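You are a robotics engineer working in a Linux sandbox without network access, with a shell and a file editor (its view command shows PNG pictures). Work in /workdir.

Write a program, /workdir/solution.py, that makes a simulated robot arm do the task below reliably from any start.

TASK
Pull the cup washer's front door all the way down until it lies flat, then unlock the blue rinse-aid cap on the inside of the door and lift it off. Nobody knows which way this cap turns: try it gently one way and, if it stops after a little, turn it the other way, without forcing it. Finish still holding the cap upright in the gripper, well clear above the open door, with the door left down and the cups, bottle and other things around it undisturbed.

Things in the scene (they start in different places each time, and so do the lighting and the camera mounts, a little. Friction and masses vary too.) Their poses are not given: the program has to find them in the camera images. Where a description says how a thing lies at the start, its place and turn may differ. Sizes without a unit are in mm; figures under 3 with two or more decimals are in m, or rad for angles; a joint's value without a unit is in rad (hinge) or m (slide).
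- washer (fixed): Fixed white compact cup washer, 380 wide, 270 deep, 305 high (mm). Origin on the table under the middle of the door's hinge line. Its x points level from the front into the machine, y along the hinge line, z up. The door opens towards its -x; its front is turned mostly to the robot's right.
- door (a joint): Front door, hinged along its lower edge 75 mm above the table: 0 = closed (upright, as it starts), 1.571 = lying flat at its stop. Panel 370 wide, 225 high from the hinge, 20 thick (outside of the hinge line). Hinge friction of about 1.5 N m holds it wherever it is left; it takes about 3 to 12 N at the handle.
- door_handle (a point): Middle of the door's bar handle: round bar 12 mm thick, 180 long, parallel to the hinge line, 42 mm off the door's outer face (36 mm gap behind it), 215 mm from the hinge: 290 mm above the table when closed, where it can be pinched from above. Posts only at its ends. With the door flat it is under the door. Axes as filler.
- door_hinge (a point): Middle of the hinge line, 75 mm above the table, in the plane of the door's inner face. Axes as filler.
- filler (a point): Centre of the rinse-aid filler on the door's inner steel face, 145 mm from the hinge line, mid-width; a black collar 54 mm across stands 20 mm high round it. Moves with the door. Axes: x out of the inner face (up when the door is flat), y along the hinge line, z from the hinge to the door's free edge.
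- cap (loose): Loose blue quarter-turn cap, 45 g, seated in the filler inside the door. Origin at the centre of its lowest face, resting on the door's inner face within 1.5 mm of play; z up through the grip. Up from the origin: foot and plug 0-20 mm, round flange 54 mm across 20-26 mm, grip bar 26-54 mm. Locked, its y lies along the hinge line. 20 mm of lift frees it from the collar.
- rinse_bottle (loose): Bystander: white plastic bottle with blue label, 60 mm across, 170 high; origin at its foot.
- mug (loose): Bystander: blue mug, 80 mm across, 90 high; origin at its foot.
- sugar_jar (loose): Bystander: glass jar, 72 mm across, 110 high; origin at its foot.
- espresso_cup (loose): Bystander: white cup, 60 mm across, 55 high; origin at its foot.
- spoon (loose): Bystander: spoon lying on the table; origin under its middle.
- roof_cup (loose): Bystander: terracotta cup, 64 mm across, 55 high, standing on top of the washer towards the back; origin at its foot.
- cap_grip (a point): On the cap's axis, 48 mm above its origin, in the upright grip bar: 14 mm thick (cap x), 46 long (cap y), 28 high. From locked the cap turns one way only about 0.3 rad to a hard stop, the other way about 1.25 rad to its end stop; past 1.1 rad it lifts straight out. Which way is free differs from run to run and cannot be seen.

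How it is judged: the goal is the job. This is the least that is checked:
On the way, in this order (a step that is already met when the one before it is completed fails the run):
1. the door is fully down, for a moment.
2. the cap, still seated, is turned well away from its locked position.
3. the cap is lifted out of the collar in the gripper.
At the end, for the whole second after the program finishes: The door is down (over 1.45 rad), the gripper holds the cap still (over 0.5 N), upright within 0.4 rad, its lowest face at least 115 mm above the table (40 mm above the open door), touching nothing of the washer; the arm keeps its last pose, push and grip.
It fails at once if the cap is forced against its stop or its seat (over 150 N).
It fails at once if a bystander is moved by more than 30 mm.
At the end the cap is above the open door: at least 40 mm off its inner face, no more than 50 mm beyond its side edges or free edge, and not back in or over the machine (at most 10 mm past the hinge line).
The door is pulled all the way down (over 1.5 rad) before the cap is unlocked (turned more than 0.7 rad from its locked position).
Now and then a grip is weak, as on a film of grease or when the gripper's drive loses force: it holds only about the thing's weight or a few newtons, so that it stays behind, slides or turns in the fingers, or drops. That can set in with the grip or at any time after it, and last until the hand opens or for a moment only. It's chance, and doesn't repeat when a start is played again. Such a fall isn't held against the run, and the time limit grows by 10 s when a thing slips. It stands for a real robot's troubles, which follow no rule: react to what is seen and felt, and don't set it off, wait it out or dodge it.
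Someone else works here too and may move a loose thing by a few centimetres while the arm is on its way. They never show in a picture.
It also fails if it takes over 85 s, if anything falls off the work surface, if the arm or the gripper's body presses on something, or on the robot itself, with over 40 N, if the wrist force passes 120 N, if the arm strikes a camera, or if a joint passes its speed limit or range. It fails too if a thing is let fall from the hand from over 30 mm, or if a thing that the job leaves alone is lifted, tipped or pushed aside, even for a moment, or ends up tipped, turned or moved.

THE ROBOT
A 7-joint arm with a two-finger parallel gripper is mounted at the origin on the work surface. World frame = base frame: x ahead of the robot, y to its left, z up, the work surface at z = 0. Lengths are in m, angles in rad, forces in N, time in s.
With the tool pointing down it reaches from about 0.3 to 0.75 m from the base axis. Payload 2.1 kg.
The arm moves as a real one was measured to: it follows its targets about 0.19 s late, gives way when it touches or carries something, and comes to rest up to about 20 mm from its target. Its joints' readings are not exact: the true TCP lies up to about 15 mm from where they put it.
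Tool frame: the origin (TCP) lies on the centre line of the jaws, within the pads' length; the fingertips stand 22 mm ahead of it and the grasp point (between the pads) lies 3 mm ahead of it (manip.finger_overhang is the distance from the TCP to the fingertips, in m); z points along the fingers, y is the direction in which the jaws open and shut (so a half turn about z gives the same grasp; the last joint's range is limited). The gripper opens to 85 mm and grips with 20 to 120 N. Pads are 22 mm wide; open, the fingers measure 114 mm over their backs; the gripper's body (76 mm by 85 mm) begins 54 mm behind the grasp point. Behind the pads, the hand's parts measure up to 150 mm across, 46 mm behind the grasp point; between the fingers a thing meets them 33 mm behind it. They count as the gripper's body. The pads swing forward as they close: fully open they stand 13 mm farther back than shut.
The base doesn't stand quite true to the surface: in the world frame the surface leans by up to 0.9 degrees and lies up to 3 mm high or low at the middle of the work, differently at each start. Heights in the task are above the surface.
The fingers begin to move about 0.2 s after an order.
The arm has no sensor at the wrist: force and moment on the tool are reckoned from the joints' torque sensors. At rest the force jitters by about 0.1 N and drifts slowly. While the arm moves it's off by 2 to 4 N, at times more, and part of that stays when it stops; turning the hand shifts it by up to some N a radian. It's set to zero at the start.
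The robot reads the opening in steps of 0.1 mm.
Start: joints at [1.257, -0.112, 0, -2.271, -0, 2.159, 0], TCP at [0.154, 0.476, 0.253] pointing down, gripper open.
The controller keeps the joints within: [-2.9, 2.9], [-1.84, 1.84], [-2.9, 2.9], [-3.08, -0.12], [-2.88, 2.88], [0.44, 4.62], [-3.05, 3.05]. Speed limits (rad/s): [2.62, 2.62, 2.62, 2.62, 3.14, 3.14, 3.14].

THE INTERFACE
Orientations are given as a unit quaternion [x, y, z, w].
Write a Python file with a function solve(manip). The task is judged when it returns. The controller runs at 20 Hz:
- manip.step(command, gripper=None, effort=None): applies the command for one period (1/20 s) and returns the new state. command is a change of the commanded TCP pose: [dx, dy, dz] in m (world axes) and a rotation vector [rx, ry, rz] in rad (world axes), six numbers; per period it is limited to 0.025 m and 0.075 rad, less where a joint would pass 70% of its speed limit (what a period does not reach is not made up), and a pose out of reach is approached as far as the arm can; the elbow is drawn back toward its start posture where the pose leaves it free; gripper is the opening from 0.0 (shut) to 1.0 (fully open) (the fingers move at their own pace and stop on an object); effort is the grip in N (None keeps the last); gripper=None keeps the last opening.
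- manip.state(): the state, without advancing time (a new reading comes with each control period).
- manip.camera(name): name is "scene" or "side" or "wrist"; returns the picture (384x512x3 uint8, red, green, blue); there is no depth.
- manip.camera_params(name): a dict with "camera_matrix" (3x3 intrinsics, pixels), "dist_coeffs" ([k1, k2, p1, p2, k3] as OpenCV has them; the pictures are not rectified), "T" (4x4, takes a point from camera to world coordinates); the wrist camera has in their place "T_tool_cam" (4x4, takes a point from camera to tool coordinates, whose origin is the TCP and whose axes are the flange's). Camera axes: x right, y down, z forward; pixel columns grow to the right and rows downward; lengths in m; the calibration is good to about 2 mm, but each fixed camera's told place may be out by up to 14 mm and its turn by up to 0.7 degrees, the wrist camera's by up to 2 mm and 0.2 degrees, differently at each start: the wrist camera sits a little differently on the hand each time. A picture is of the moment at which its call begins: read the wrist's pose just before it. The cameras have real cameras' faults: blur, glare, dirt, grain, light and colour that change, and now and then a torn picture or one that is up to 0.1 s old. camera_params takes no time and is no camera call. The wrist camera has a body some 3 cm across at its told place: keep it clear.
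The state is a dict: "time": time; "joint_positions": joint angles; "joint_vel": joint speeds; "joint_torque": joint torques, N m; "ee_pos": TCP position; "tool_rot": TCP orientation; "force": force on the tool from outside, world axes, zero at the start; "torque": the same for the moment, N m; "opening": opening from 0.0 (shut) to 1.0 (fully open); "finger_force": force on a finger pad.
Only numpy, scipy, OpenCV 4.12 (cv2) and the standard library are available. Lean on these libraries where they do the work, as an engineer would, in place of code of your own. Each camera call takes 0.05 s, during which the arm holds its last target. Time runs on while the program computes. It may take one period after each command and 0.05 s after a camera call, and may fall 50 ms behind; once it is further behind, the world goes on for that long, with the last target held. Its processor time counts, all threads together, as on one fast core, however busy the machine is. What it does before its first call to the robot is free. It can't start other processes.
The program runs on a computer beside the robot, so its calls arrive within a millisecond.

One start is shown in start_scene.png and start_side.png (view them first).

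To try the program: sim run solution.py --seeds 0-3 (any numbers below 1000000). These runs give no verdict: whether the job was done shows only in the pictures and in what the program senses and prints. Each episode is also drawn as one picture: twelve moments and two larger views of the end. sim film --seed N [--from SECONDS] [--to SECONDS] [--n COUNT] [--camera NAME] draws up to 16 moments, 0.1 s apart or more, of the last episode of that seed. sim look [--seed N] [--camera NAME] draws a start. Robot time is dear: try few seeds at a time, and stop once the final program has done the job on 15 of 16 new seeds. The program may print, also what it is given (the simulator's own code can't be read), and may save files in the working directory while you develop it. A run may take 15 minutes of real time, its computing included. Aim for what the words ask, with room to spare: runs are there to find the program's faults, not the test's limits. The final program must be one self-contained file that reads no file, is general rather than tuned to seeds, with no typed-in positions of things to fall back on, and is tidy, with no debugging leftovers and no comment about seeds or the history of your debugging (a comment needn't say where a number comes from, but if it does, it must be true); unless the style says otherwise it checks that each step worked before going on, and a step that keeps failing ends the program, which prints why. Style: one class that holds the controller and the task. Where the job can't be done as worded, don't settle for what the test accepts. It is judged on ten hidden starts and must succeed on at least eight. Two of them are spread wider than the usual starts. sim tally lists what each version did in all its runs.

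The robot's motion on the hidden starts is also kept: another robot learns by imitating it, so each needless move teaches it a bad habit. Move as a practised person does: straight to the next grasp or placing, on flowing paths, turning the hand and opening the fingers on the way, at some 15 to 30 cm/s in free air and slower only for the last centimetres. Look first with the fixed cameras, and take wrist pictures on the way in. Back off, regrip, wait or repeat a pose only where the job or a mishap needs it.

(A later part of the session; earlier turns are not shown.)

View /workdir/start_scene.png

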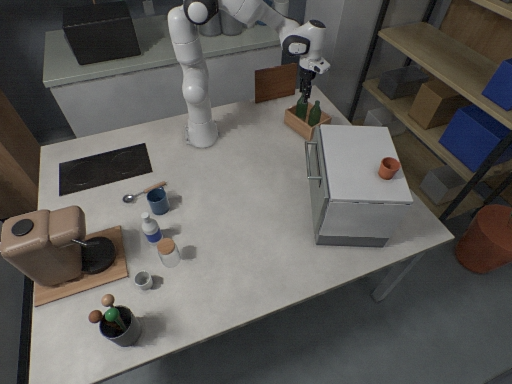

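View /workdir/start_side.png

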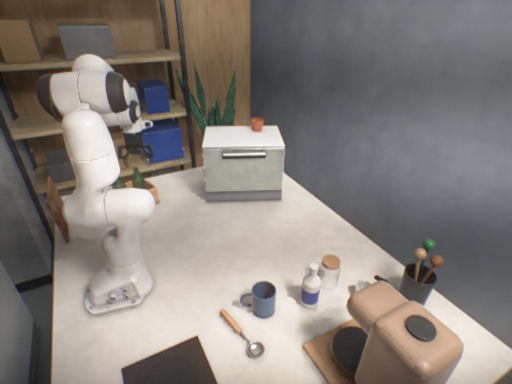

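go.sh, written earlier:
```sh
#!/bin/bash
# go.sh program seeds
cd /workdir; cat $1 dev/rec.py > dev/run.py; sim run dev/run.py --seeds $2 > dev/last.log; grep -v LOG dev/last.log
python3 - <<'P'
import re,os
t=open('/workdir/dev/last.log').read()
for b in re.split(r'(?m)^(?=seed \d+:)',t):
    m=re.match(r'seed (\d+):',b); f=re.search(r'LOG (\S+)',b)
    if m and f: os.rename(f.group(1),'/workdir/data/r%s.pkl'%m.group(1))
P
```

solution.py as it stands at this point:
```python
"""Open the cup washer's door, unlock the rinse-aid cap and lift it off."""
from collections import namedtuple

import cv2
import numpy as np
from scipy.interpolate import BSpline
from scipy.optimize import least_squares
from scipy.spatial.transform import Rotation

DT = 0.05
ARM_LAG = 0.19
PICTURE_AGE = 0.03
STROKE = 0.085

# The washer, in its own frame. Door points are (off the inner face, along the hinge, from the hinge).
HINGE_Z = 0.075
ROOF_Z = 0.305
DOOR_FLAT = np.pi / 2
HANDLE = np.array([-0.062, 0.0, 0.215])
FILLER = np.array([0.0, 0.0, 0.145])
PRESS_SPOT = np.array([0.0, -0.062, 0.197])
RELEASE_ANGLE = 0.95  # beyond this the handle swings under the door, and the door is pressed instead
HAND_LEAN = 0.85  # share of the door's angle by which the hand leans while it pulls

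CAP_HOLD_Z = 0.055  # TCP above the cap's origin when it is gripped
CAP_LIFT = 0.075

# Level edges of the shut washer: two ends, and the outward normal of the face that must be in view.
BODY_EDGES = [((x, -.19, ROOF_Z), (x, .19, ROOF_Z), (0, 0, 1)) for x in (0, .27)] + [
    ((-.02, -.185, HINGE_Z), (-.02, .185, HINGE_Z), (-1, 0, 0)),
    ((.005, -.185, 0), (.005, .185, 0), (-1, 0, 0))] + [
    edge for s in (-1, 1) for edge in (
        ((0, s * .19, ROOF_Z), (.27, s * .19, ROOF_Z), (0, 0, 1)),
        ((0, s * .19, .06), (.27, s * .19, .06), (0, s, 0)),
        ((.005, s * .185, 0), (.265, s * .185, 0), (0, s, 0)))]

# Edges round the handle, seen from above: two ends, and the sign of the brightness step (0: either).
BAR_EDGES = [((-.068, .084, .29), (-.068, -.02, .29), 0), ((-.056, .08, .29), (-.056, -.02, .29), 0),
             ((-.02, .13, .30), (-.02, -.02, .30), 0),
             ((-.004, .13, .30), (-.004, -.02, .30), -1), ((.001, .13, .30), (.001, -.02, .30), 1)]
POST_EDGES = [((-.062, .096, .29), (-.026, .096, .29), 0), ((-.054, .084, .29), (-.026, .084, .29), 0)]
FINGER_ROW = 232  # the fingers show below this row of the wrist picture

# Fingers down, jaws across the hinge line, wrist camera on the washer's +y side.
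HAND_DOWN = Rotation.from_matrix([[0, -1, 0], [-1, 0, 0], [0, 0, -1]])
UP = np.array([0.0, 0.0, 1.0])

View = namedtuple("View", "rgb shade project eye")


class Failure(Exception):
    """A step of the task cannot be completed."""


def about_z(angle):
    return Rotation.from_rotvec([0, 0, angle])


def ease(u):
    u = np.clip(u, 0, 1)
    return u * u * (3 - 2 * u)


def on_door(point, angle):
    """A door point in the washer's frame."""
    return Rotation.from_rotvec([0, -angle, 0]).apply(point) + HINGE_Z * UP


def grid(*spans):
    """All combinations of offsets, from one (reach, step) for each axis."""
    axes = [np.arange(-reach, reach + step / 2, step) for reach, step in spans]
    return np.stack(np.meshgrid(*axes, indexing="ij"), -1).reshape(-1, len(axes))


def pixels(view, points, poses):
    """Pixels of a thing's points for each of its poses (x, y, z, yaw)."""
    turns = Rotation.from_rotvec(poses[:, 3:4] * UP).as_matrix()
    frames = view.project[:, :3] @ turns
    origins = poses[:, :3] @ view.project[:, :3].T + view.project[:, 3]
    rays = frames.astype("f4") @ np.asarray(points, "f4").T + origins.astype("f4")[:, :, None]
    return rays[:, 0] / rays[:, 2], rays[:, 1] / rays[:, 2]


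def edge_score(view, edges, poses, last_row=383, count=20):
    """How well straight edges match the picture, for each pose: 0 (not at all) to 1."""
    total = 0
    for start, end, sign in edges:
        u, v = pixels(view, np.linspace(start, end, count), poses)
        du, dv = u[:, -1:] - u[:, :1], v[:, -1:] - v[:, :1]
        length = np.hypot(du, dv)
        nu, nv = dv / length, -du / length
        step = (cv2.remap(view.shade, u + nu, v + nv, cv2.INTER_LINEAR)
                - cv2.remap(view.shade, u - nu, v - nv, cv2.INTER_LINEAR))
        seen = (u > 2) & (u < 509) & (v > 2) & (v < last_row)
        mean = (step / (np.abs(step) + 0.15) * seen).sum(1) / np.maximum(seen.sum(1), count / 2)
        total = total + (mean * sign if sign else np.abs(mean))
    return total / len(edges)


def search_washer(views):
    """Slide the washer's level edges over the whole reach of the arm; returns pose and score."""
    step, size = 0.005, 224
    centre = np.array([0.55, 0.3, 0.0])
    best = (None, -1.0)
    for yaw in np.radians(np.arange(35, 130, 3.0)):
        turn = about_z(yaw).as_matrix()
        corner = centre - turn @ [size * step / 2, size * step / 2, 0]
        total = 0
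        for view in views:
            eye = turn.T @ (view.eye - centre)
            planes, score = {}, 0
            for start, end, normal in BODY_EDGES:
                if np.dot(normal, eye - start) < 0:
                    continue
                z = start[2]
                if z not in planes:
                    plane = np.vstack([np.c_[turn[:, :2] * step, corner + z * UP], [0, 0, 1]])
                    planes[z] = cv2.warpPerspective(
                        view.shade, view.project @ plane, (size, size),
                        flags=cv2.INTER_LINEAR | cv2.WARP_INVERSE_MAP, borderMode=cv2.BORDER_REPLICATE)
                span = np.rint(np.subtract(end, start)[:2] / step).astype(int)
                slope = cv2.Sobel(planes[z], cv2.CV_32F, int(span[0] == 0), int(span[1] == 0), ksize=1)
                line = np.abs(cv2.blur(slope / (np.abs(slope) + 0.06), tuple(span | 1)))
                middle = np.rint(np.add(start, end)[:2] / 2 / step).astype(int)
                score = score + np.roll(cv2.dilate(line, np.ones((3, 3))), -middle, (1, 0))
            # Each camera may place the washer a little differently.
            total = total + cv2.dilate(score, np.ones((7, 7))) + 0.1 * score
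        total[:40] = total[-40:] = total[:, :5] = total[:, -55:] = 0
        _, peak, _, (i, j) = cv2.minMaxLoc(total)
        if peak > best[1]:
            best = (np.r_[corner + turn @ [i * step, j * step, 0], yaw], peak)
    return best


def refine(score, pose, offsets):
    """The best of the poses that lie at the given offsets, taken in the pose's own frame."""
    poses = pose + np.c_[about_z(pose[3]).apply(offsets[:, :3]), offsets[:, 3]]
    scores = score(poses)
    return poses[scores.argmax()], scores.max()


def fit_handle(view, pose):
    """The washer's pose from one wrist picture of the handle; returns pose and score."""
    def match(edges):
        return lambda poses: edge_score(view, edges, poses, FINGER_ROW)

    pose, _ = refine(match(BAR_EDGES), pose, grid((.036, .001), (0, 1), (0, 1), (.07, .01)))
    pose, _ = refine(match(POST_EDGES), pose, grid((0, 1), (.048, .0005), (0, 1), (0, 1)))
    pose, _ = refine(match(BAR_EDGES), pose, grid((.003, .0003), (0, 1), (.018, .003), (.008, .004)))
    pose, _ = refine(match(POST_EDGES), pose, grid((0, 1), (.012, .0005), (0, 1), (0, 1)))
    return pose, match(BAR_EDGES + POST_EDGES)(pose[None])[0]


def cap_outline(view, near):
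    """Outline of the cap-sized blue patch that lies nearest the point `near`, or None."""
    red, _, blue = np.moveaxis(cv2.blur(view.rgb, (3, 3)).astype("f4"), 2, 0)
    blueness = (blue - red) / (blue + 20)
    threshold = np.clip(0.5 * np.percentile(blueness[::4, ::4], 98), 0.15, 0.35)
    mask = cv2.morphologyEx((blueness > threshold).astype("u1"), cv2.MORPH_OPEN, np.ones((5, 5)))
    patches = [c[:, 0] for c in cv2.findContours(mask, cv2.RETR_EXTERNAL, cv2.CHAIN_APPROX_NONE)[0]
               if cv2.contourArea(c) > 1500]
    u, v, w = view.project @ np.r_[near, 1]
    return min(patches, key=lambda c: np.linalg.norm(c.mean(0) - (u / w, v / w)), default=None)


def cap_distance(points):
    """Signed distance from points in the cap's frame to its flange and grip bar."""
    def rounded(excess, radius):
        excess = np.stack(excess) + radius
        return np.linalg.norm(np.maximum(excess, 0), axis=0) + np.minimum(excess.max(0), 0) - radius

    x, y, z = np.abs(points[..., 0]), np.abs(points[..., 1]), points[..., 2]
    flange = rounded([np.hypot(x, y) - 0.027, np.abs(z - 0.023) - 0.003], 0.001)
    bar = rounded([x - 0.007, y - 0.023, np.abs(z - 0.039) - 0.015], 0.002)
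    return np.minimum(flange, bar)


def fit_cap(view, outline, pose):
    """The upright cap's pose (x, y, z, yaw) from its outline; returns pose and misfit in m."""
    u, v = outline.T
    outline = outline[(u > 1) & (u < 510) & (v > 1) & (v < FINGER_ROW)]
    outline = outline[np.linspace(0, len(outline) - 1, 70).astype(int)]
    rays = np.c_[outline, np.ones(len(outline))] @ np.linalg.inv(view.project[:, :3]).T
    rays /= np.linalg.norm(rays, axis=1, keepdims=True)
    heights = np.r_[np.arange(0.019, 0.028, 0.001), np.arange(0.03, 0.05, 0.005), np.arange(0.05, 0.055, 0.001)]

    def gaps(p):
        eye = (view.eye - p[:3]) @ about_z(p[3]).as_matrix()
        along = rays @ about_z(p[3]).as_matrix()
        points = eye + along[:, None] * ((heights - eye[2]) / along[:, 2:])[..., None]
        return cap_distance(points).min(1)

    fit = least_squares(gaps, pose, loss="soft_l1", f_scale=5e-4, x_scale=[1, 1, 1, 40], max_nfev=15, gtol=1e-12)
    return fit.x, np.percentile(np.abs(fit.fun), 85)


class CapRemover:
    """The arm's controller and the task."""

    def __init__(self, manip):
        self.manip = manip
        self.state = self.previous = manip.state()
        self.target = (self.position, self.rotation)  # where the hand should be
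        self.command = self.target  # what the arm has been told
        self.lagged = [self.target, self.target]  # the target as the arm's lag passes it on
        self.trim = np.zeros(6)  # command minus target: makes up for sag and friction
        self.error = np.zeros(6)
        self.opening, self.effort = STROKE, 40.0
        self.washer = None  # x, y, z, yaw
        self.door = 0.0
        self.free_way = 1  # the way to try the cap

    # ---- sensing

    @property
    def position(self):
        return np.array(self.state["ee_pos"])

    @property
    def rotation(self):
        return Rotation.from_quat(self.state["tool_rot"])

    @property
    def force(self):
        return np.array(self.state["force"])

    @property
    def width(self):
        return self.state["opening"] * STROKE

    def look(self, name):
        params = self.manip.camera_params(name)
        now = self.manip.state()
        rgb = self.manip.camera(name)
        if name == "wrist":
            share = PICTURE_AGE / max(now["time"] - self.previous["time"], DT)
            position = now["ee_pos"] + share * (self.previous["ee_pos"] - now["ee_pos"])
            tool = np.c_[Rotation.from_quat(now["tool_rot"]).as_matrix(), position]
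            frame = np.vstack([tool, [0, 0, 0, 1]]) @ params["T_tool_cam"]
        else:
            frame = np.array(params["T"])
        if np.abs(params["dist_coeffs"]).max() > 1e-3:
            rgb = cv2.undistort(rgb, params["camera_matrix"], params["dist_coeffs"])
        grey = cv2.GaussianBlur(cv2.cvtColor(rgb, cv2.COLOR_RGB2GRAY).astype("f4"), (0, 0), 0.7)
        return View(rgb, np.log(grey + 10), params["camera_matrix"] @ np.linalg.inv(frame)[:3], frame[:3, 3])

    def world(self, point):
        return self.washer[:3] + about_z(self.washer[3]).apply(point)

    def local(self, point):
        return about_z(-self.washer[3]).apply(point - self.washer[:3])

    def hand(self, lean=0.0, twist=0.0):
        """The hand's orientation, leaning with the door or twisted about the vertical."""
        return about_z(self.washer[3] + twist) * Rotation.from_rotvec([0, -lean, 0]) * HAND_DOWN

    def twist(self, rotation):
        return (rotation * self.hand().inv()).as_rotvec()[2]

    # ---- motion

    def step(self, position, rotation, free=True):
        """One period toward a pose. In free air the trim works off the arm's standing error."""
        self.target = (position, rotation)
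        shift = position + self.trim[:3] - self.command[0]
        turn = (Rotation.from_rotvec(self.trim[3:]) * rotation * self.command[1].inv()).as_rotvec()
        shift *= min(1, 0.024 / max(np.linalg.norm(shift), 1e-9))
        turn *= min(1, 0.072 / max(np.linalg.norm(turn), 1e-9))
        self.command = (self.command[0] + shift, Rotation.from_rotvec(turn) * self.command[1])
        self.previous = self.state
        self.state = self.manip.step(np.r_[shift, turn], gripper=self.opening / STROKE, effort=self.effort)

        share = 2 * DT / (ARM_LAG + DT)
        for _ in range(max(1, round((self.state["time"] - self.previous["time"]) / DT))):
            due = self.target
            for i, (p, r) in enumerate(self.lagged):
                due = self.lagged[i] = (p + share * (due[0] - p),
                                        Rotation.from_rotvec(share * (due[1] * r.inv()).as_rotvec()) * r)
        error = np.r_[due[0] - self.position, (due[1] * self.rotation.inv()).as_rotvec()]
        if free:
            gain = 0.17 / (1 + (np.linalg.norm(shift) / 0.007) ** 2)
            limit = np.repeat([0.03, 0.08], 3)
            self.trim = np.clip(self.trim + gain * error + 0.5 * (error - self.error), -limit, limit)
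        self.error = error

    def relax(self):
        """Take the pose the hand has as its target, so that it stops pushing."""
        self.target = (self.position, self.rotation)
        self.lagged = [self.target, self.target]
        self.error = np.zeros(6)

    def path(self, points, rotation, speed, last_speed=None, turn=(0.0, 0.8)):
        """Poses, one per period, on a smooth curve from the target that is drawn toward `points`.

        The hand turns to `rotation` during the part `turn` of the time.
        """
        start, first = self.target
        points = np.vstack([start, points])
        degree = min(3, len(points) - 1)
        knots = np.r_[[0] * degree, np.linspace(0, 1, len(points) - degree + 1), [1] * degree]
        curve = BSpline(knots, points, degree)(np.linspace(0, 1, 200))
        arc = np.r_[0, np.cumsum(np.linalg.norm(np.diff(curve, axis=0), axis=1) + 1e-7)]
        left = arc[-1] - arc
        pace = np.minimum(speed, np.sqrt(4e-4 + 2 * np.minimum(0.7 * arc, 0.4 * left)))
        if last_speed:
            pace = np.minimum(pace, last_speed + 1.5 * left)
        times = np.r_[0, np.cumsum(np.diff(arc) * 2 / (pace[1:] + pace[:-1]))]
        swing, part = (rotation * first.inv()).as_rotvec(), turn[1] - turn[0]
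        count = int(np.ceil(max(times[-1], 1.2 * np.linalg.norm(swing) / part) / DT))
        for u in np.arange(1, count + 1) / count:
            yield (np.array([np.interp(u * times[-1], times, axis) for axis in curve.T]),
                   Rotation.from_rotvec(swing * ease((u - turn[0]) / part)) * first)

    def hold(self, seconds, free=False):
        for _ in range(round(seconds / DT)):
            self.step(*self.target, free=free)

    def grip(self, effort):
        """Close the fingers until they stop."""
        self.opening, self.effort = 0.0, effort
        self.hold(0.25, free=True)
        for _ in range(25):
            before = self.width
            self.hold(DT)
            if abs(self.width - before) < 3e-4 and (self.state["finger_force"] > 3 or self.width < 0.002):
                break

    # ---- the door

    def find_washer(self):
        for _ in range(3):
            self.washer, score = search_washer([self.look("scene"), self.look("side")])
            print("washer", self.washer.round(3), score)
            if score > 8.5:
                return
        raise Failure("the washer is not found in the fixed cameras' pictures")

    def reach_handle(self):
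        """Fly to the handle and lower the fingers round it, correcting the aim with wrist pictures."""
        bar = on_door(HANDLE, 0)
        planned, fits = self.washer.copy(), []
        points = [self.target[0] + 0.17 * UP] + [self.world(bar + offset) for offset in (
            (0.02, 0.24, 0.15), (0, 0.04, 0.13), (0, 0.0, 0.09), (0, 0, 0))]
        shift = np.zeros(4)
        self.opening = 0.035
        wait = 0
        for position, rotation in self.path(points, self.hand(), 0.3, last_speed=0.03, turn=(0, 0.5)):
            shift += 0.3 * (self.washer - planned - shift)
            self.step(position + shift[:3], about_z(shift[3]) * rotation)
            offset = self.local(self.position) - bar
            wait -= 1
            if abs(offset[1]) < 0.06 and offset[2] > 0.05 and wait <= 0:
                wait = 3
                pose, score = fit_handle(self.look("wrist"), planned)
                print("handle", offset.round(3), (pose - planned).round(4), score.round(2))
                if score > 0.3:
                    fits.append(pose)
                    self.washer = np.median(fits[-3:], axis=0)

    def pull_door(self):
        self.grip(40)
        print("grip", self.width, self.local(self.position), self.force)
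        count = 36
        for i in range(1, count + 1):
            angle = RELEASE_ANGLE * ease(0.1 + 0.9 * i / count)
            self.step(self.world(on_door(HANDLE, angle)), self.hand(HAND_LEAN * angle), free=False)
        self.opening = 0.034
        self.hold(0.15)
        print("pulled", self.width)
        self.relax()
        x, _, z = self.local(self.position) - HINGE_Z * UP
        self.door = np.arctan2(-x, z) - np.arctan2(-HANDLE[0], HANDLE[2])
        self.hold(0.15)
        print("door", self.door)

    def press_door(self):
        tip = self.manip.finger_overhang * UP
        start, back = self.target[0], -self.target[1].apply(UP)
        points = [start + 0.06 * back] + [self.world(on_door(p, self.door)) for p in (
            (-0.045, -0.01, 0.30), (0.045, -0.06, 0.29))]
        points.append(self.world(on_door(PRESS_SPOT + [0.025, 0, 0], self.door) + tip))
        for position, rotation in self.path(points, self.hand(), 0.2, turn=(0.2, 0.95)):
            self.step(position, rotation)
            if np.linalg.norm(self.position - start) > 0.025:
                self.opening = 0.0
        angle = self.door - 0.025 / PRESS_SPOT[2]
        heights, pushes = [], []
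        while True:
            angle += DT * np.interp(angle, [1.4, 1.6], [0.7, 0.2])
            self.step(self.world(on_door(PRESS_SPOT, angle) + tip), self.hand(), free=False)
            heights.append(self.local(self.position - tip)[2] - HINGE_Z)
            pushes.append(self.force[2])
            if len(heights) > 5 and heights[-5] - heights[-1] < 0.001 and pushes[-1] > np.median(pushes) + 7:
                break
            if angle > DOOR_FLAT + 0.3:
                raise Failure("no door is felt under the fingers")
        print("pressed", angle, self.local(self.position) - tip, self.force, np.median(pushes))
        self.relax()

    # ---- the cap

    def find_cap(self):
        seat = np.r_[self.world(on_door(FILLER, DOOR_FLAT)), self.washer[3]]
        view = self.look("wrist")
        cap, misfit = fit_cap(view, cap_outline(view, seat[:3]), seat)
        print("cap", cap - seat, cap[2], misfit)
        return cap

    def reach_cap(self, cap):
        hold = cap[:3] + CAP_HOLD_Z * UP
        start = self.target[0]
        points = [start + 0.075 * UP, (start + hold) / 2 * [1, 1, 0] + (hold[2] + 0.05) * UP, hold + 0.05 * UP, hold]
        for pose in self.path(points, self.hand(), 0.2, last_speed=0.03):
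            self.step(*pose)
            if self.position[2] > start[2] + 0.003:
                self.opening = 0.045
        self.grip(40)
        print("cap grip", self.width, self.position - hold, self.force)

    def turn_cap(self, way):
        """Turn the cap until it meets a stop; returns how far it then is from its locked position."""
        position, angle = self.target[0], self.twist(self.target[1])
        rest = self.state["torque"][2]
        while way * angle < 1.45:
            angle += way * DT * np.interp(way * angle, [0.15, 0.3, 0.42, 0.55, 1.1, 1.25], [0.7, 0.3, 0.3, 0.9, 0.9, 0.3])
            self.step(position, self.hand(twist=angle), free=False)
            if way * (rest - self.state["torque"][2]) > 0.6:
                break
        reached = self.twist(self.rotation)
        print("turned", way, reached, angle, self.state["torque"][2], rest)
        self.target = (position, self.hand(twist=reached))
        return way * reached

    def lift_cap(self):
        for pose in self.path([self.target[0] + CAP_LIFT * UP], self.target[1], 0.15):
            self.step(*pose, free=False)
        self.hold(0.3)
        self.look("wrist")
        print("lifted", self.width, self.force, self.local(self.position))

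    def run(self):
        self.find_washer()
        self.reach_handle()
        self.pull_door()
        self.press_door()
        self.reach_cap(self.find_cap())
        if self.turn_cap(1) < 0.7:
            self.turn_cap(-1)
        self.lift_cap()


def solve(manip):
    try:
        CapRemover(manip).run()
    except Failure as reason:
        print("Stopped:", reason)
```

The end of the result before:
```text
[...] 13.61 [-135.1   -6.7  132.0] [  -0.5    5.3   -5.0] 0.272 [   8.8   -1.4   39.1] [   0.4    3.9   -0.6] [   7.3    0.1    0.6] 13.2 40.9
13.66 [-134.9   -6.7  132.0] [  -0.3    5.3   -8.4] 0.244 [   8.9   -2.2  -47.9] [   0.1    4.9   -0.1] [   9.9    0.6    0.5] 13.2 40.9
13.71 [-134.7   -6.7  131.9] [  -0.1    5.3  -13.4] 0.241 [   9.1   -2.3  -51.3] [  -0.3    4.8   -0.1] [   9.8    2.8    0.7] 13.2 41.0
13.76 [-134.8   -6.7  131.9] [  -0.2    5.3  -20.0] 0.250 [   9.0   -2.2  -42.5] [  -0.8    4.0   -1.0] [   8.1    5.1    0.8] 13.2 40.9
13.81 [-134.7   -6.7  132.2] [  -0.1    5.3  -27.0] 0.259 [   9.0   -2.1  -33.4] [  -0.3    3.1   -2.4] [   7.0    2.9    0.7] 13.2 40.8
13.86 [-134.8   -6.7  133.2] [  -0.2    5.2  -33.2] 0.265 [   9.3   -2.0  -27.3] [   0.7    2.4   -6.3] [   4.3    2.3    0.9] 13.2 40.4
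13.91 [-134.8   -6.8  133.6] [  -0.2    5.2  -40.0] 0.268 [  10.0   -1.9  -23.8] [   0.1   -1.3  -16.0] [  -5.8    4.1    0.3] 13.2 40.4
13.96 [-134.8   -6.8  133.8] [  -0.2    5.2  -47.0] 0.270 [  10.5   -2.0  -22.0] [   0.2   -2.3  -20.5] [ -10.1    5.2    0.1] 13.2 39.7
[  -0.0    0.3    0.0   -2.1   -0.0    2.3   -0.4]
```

```bash
cd /workdir; python3 - <<'E'
s=open('solution.py').read()
a=s.index("    def turn_cap");b=s.index("    def run(")
s=s[:a]+'''    def turn_cap(self, way):
        """Turn the cap until it is free or meets a stop; returns how far it then is from locked."""
        position, angle = self.target[0], way * self.twist(self.target[1])
        width, torques = self.width, []
        for _ in range(120):
            rate = np.interp(angle, [0.1, 0.3, 0.42, 0.55, 1.1, CAP_OPEN], [1.0, 0.3, 0.3, 1.0, 1.0, 0.4])
            angle = min(angle + rate * DT, CAP_OPEN)
            self.step(position, self.hand(twist=way * angle), free=False)
            reached = way * self.twist(self.rotation)
            if reached > 0:
                torques.append(-way * self.state["torque"][2])
            resisted = reached > 0.15 and torques[-1] > np.median(torques[-15:]) + 0.35
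            if resisted or self.width > width + 0.0015:
                self.target = (position, self.hand(twist=way * (reached - 0.03)))
                break
            if reached > CAP_OPEN - 0.06:
                break
        print("turned", way, reached, angle, self.state["torque"][2], self.width)
        return reached

    def lift_cap(self):
        self.look("wrist")
        for i, pose in enumerate(self.path([self.target[0] + CAP_LIFT * UP], self.target[1], 0.15)):
            self.step(*pose, free=False)
            if i % 5 == 4:
                self.look("wrist")
        self.hold(0.3)
        self.look("wrist")
        print("lifted", self.width, self.state["finger_force"], self.force, self.local(self.position))

'''+s[b:]
s=s.replace("CAP_LIFT = 0.075\n","CAP_OPEN = 1.23\nCAP_LIFT = 0.075\n").replace("last_speed=0.03","last_speed=0.045")
s=s.replace("[start + 0.075 * UP, (start + hold) / 2 * [1, 1, 0] + (hold[2] + 0.05) * UP, hold + 0.05 * UP, hold]","[start + 0.07 * UP, (start + hold) / 2 * [1, 1, 0] + (hold[2] + 0.042) * UP, hold + 0.042 * UP, hold]")
open('solution.py','w').write(s)
E
sed -i '1a import numpy; numpy.set_printoptions(precision=4,suppress=True,legacy="1.13")' dev/rec.py
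dev/go.sh solution.py 4-11
```

```text
seed 4: ran (17.89 s, 0.24 s of it while the program computed)
  peaks (forces smoothed over 0.04 s; joint_speed as a share of its limit): {'wrist_N': 19.74, 'joint_speed': 0.48}
  printed:
    washer [ 0.58   0.104  0.     1.134] 11.016763687133789
    handle [-0.005  0.051  0.118] [ 0.0281 -0.0084 -0.006  -0.014 ] 0.58
    handle [-0.008  0.046  0.104] [ 0.0246 -0.0064  0.003   0.018 ] 0.65
    handle [-0.005  0.018  0.076] [ 0.0247 -0.0062  0.003   0.018 ] 0.65
    handle [-0.005  0.002  0.051] [ 0.0244 -0.0057 -0.      0.02  ] 0.67
    grip 0.010987295081967214 [-0.0597  0.0002  0.2892] [ 1.7993  4.9467  1.4035]
    pulled 0.010987295081967214
    door 0.908266017533
    pressed 1.6493280255 [-0.1902 -0.0701  0.0819] [ -2.1629   8.8686  13.6207] 2.74481078772
    cap [-0.0006  0.0025  0.0012  0.0126] 0.079162902311 0.00043790559056
    cap grip 0.013237704918032788 [-0.0006  0.0011 -0.0004] [ 2.9624  4.5416 -0.4261]
    turned 1 0.306692456491 0.40139361925 -0.610692738805 0.013237704918032788
    turned -1 1.17767267812 1.23 -0.298723481626 0.013237704918032788
    lifted 0.013237704918032788 40.5642041482497 [ 3.4213  2.7418 -0.8659] [-0.1389 -0.0018  0.1984]
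seed 5: ran (17.58 s, 0.18 s of it while the program computed)
  peaks (forces smoothed over 0.04 s; joint_speed as a share of its limit): {'wrist_N': 20.91, 'joint_speed': 0.48}
  printed:
    washer [ 0.544  0.135  0.     1.292] 11.469026565551758
    handle [-0.006  0.054  0.119] [ 0.0068 -0.0034 -0.003  -0.018 ] 0.74
    handle [-0.002  0.026  0.098] [ 0.0071 -0.0043 -0.003  -0.024 ] 0.77
    handle [-0.002  0.008  0.075] [ 0.0068 -0.0035 -0.003  -0.024 ] 0.82
    handle [-0.003 -0.002  0.059] [ 0.0069 -0.0032 -0.003  -0.02  ] 0.84
    grip 0.010987295081967214 [-0.0601 -0.0016  0.289 ] [ 1.6621 -2.3331  2.5363]
    pulled 0.010987295081967214
    door 0.905793455619
    pressed 1.64867755485 [-0.1909 -0.0707  0.0816] [ -0.4182   2.8367  13.9516] 2.99985159341
    cap [ 0.0017  0.0052  0.0019  0.0272] 0.0738646496903 0.000380681201843
    cap grip 0.013237704918032788 [-0.0001  0.001  -0.0007] [ 2.0647 -1.1462 -0.0396]
    turned 1 0.330883195811 0.43139361925 -0.795219593607 0.013237704918032788
    turned -1 1.17574887652 1.23 -0.683004673275 0.013237704918032788
    lifted 0.013237704918032788 40.22733409248758 [ 1.7992 -3.3727 -0.7545] [-0.1351 -0.0038  0.1998]
seed 6: ran (17.72 s, 0.17 s of it while the program computed)
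  peaks (forces smoothed over 0.04 s; joint_speed as a share of its limit): {'wrist_N': 16.06, 'joint_speed': 0.38}
  printed:
    washer [ 0.671  0.113  0.     1.344] 11.82349967956543
    handle [-0.003  0.048  0.118] [-0.0082 -0.0113  0.006  -0.022 ] 0.61
    handle [ 0.008  0.008  0.082] [-0.0015 -0.0131  0.006  -0.022 ] 0.69
    handle [ 0.004 -0.     0.063] [ 0.0005 -0.0135  0.003  -0.024 ] 0.74
    handle [-0.    -0.002  0.053] [-0.0012 -0.0121  0.003  -0.02  ] 0.74
    grip 0.010987295081967214 [-0.0597 -0.0025  0.2877] [ 0.8183 -4.4195 -1.241 ]
    pulled 0.010987295081967214
    door 0.903290452844
    pressed 1.65801907595 [-0.1952 -0.0704  0.0804] [ -3.015    0.0076  11.5329] 2.70812968717
    cap [-0.0004  0.004   0.0011  0.0283] 0.0791373052398 0.003
    cap grip 0.013237704918032788 [-0.0035 -0.0002  0.0012] [-0.1088 -3.158   2.6759]
    turned 1 0.332420865665 0.43139361925 0.0590383999491 0.014164344262295082
    turned -1 1.17541761196 1.23 0.888708563294 0.013634836065573771
    lifted 0.013634836065573771 14.071120619773865 [-2.5878 -5.1679  0.5571] [-0.1371 -0.0012  0.1996]
seed 7: ran (16.76 s, 0.16 s of it while the program computed)
  peaks (forces smoothed over 0.04 s; joint_speed as a share of its limit): {'wrist_N': 24.07, 'joint_speed': 0.51}
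  printed:
    washer [ 0.483  0.194  0.     1.292] 11.551424026489258
    handle [-0.005  0.055  0.12 ] [ 0.0094 -0.0161 -0.003  -0.056 ] 0.63
    handle [ 0.005  0.03   0.101] [ 0.0139 -0.0184 -0.003  -0.054 ] 0.67
    handle [ 0.001  0.011  0.08 ] [ 0.0137 -0.0175 -0.003  -0.056 ] 0.71
    handle [-0.003  0.     0.064] [ 0.0125 -0.0179 -0.     -0.056 ] 0.71
    grip 0.010987295081967214 [-0.0602 -0.0034  0.2893] [-2.2368 -0.4689  0.4112]
    pulled 0.010987295081967214
    door 0.888890933599
    pressed 1.65392978205 [-0.189  -0.0713  0.0834] [ -5.8963   1.3294  16.1638] 2.70784871334
    cap [-0.0012 -0.0144  0.0734 -0.0761] 0.145416238144 0.003
    cap grip 0.0 [-0.0023 -0.0014 -0.0021] [ 0.4145 -2.9957 -0.0447]
    turned 1 1.17270521928 1.23 -0.0100854688612 0.0
    lifted 0.0 0.0 [-0.0224 -1.5413 -0.5822] [-0.1535 -0.0077  0.2732]
seed 8: ran (17.22 s, 0.17 s of it while the program computed)
  peaks (forces smoothed over 0.04 s; joint_speed as a share of its limit): {'wrist_N': 14.63, 'joint_speed': 0.43}
  printed:
    washer [ 0.615  0.319  0.     1.553] 12.471177101135254
    handle [-0.003  0.059  0.123] [-0.0081  0.0217 -0.003   0.012 ] 0.6
    handle [-0.024  0.012  0.1  ] [-0.0091  0.0208 -0.      0.01  ] 0.61
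    handle [-0.008  0.005  0.072] [-0.0037  0.0164  0.003  -0.012 ] 0.65
    handle [ 0.003  0.001  0.057] [-0.0052  0.02   -0.      0.014 ] 0.69
    grip 0.010987295081967214 [-0.0592 -0.0011  0.2878] [-0.7544  5.912   0.5844]
    pulled 0.010987295081967214
    door 0.908590298039
    pressed 1.65941333578 [-0.1939 -0.0695  0.0818] [ -4.9349   8.3059  11.299 ] 1.90085270992
    cap [ 0.0003  0.0034  0.0014  0.0349] 0.0764046669397 0.00035867318938
    cap grip 0.013105327868852459 [-0.0033  0.0009  0.002 ] [-1.0274  4.2826 -0.3614]
    turned 1 0.317859951898 0.41639361925 -0.690455237432 0.013105327868852459
    turned -1 1.17985936917 1.23 -0.0795738265318 0.013105327868852459
    lifted 0.013105327868852459 42.363876700401306 [ 2.5916  7.2845 -1.4495] [-0.1371 -0.0019  0.2003]
seed 9: ran (16.42 s, 0.17 s of it while the program computed)
  peaks (forces smoothed over 0.04 s; joint_speed as a share of its limit): {'wrist_N': 16.97, 'joint_speed': 0.38}
  printed:
    washer [ 0.501  0.066  0.     1.553] 12.947537422180176
    handle [-0.002  0.053  0.117] [ 0.0204 -0.0057 -0.003   0.022 ] 0.62
    handle [ 0.006  0.037  0.091] [ 0.0154 -0.0055  0.003   0.018 ] 0.68
    handle [-0.001  0.013  0.064] [ 0.0144 -0.0043 -0.      0.02  ] 0.67
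    grip 0.010854918032786886 [-0.0597  0.0007  0.2897] [-2.043   0.4013 -0.3237]
    pulled 0.010854918032786886
    door 0.910859147938
    pressed 1.66001167403 [-0.1942 -0.0577  0.0818] [ -5.1086   1.6713  11.6963] 1.06736236731
    cap [-0.0012  0.0022  0.0015  0.0401] 0.0765339155773 0.000292108143224
    cap grip 0.013237704918032788 [-0.0011  0.0001 -0.0004] [-2.8932 -2.3548 -2.4586]
    turned 1 1.17299168453 1.23 0.0876747670849 0.013237704918032788
    lifted 0.013237704918032788 40.06283104419708 [-0.6914  0.2213 -1.3653] [-0.1447 -0.0045  0.2006]
seed 10: ran (16.77 s, 0.17 s of it while the program computed)
  peaks (forces smoothed over 0.04 s; joint_speed as a share of its limit): {'wrist_N': 16.02, 'joint_speed': 0.5}
  printed:
    washer [ 0.646  0.218  0.     1.187] 10.990591049194336
    handle [-0.003  0.052  0.121] [ 0.0047 -0.0312 -0.003  -0.006 ] 0.63
    handle [ 0.021  0.035  0.102] [ 0.004  -0.0301 -0.      0.002 ] 0.69
    handle [ 0.008  0.011  0.079] [ 0.0012 -0.0264  0.006   0.008 ] 0.57
    handle [-0.001 -0.002  0.063] [ 0.0028 -0.0292 -0.      0.004 ] 0.72
    grip 0.010987295081967214 [-0.0592  0.001   0.2882] [-0.811   1.2286  1.1392]
    pulled 0.010987295081967214
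    door 0.902211610344
    pressed 1.65773525884 [-0.1918 -0.0699  0.0823] [ -3.23     4.2741  12.4182] 1.97384129687
    cap [-0.0005  0.0036  0.0018  0.0281] 0.0768412522899 0.000326701621709
    cap grip 0.013237704918032788 [-0.0019  0.0031  0.0004] [ 0.5521  1.1457  3.2462]
    turned 1 1.17356688563 1.23 -0.0335451510792 0.013237704918032788
    lifted 0.013237704918032788 41.84982776641846 [-0.5273  0.7183 -1.6706] [-0.1408 -0.0025  0.1995]
seed 11: ran (17.97 s, 0.17 s of it while the program computed)
  peaks (forces smoothed over 0.04 s; joint_speed as a share of its limit): {'wrist_N': 23.11, 'joint_speed': 0.59}
  printed:
    washer [ 0.455  0.262  0.     1.134] 11.662540435791016
    handle [-0.005  0.056  0.119] [ 0.0102  0.0042 -0.012  -0.028 ] 0.66
    handle [-0.012  0.033  0.116] [ 0.0112  0.0016 -0.006  -0.016 ] 0.65
    handle [-0.004  0.016  0.093] [ 0.0102  0.0007 -0.006  -0.032 ] 0.61
    handle [ 0.     0.003  0.07 ] [ 0.0112  0.0015 -0.006  -0.022 ] 0.73
    handle [-0.002 -0.001  0.056] [ 0.0121  0.001  -0.009  -0.014 ] 0.73
    grip 0.010987295081967214 [-0.0603 -0.0011  0.2894] [-1.1012  1.683   1.9057]
    pulled 0.010987295081967214
    door 0.89171301302
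    pressed 1.65477826225 [-0.1902 -0.07    0.0829] [ -4.3358   3.1631  17.8619] 3.43766777138
    cap [ 0.0015  0.0025  0.0035 -0.0124] 0.0724864340756 0.000651246088319
    cap grip 0.013237704918032788 [ 0.0014  0.0007 -0.0019] [-0.5015  0.4672  0.7631]
    turned 1 0.319113947516 0.41639361925 -0.344927333604 0.013237704918032788
    turned -1 1.18520789146 1.23 0.0795003052543 0.013237704918032788
    lifted 0.013237704918032788 40.40912763917731 [ 0.6518  1.812  -0.7526] [-0.1384 -0.0022  0.2026]
seed 4 drawn, picture: /workdir/pics/film_38_4.png
seed 5 drawn, picture: /workdir/pics/film_38_5.png
seed 6 drawn, picture: /workdir/pics/film_38_6.png
seed 7 drawn, picture: /workdir/pics/film_38_7.png
seed 8 drawn, picture: /workdir/pics/film_38_8.png
seed 9 drawn, picture: /workdir/pics/film_38_9.png
seed 10 drawn, picture: /workdir/pics/film_38_10.png
seed 11 drawn, picture: /workdir/pics/film_38_11.png
8 run
```

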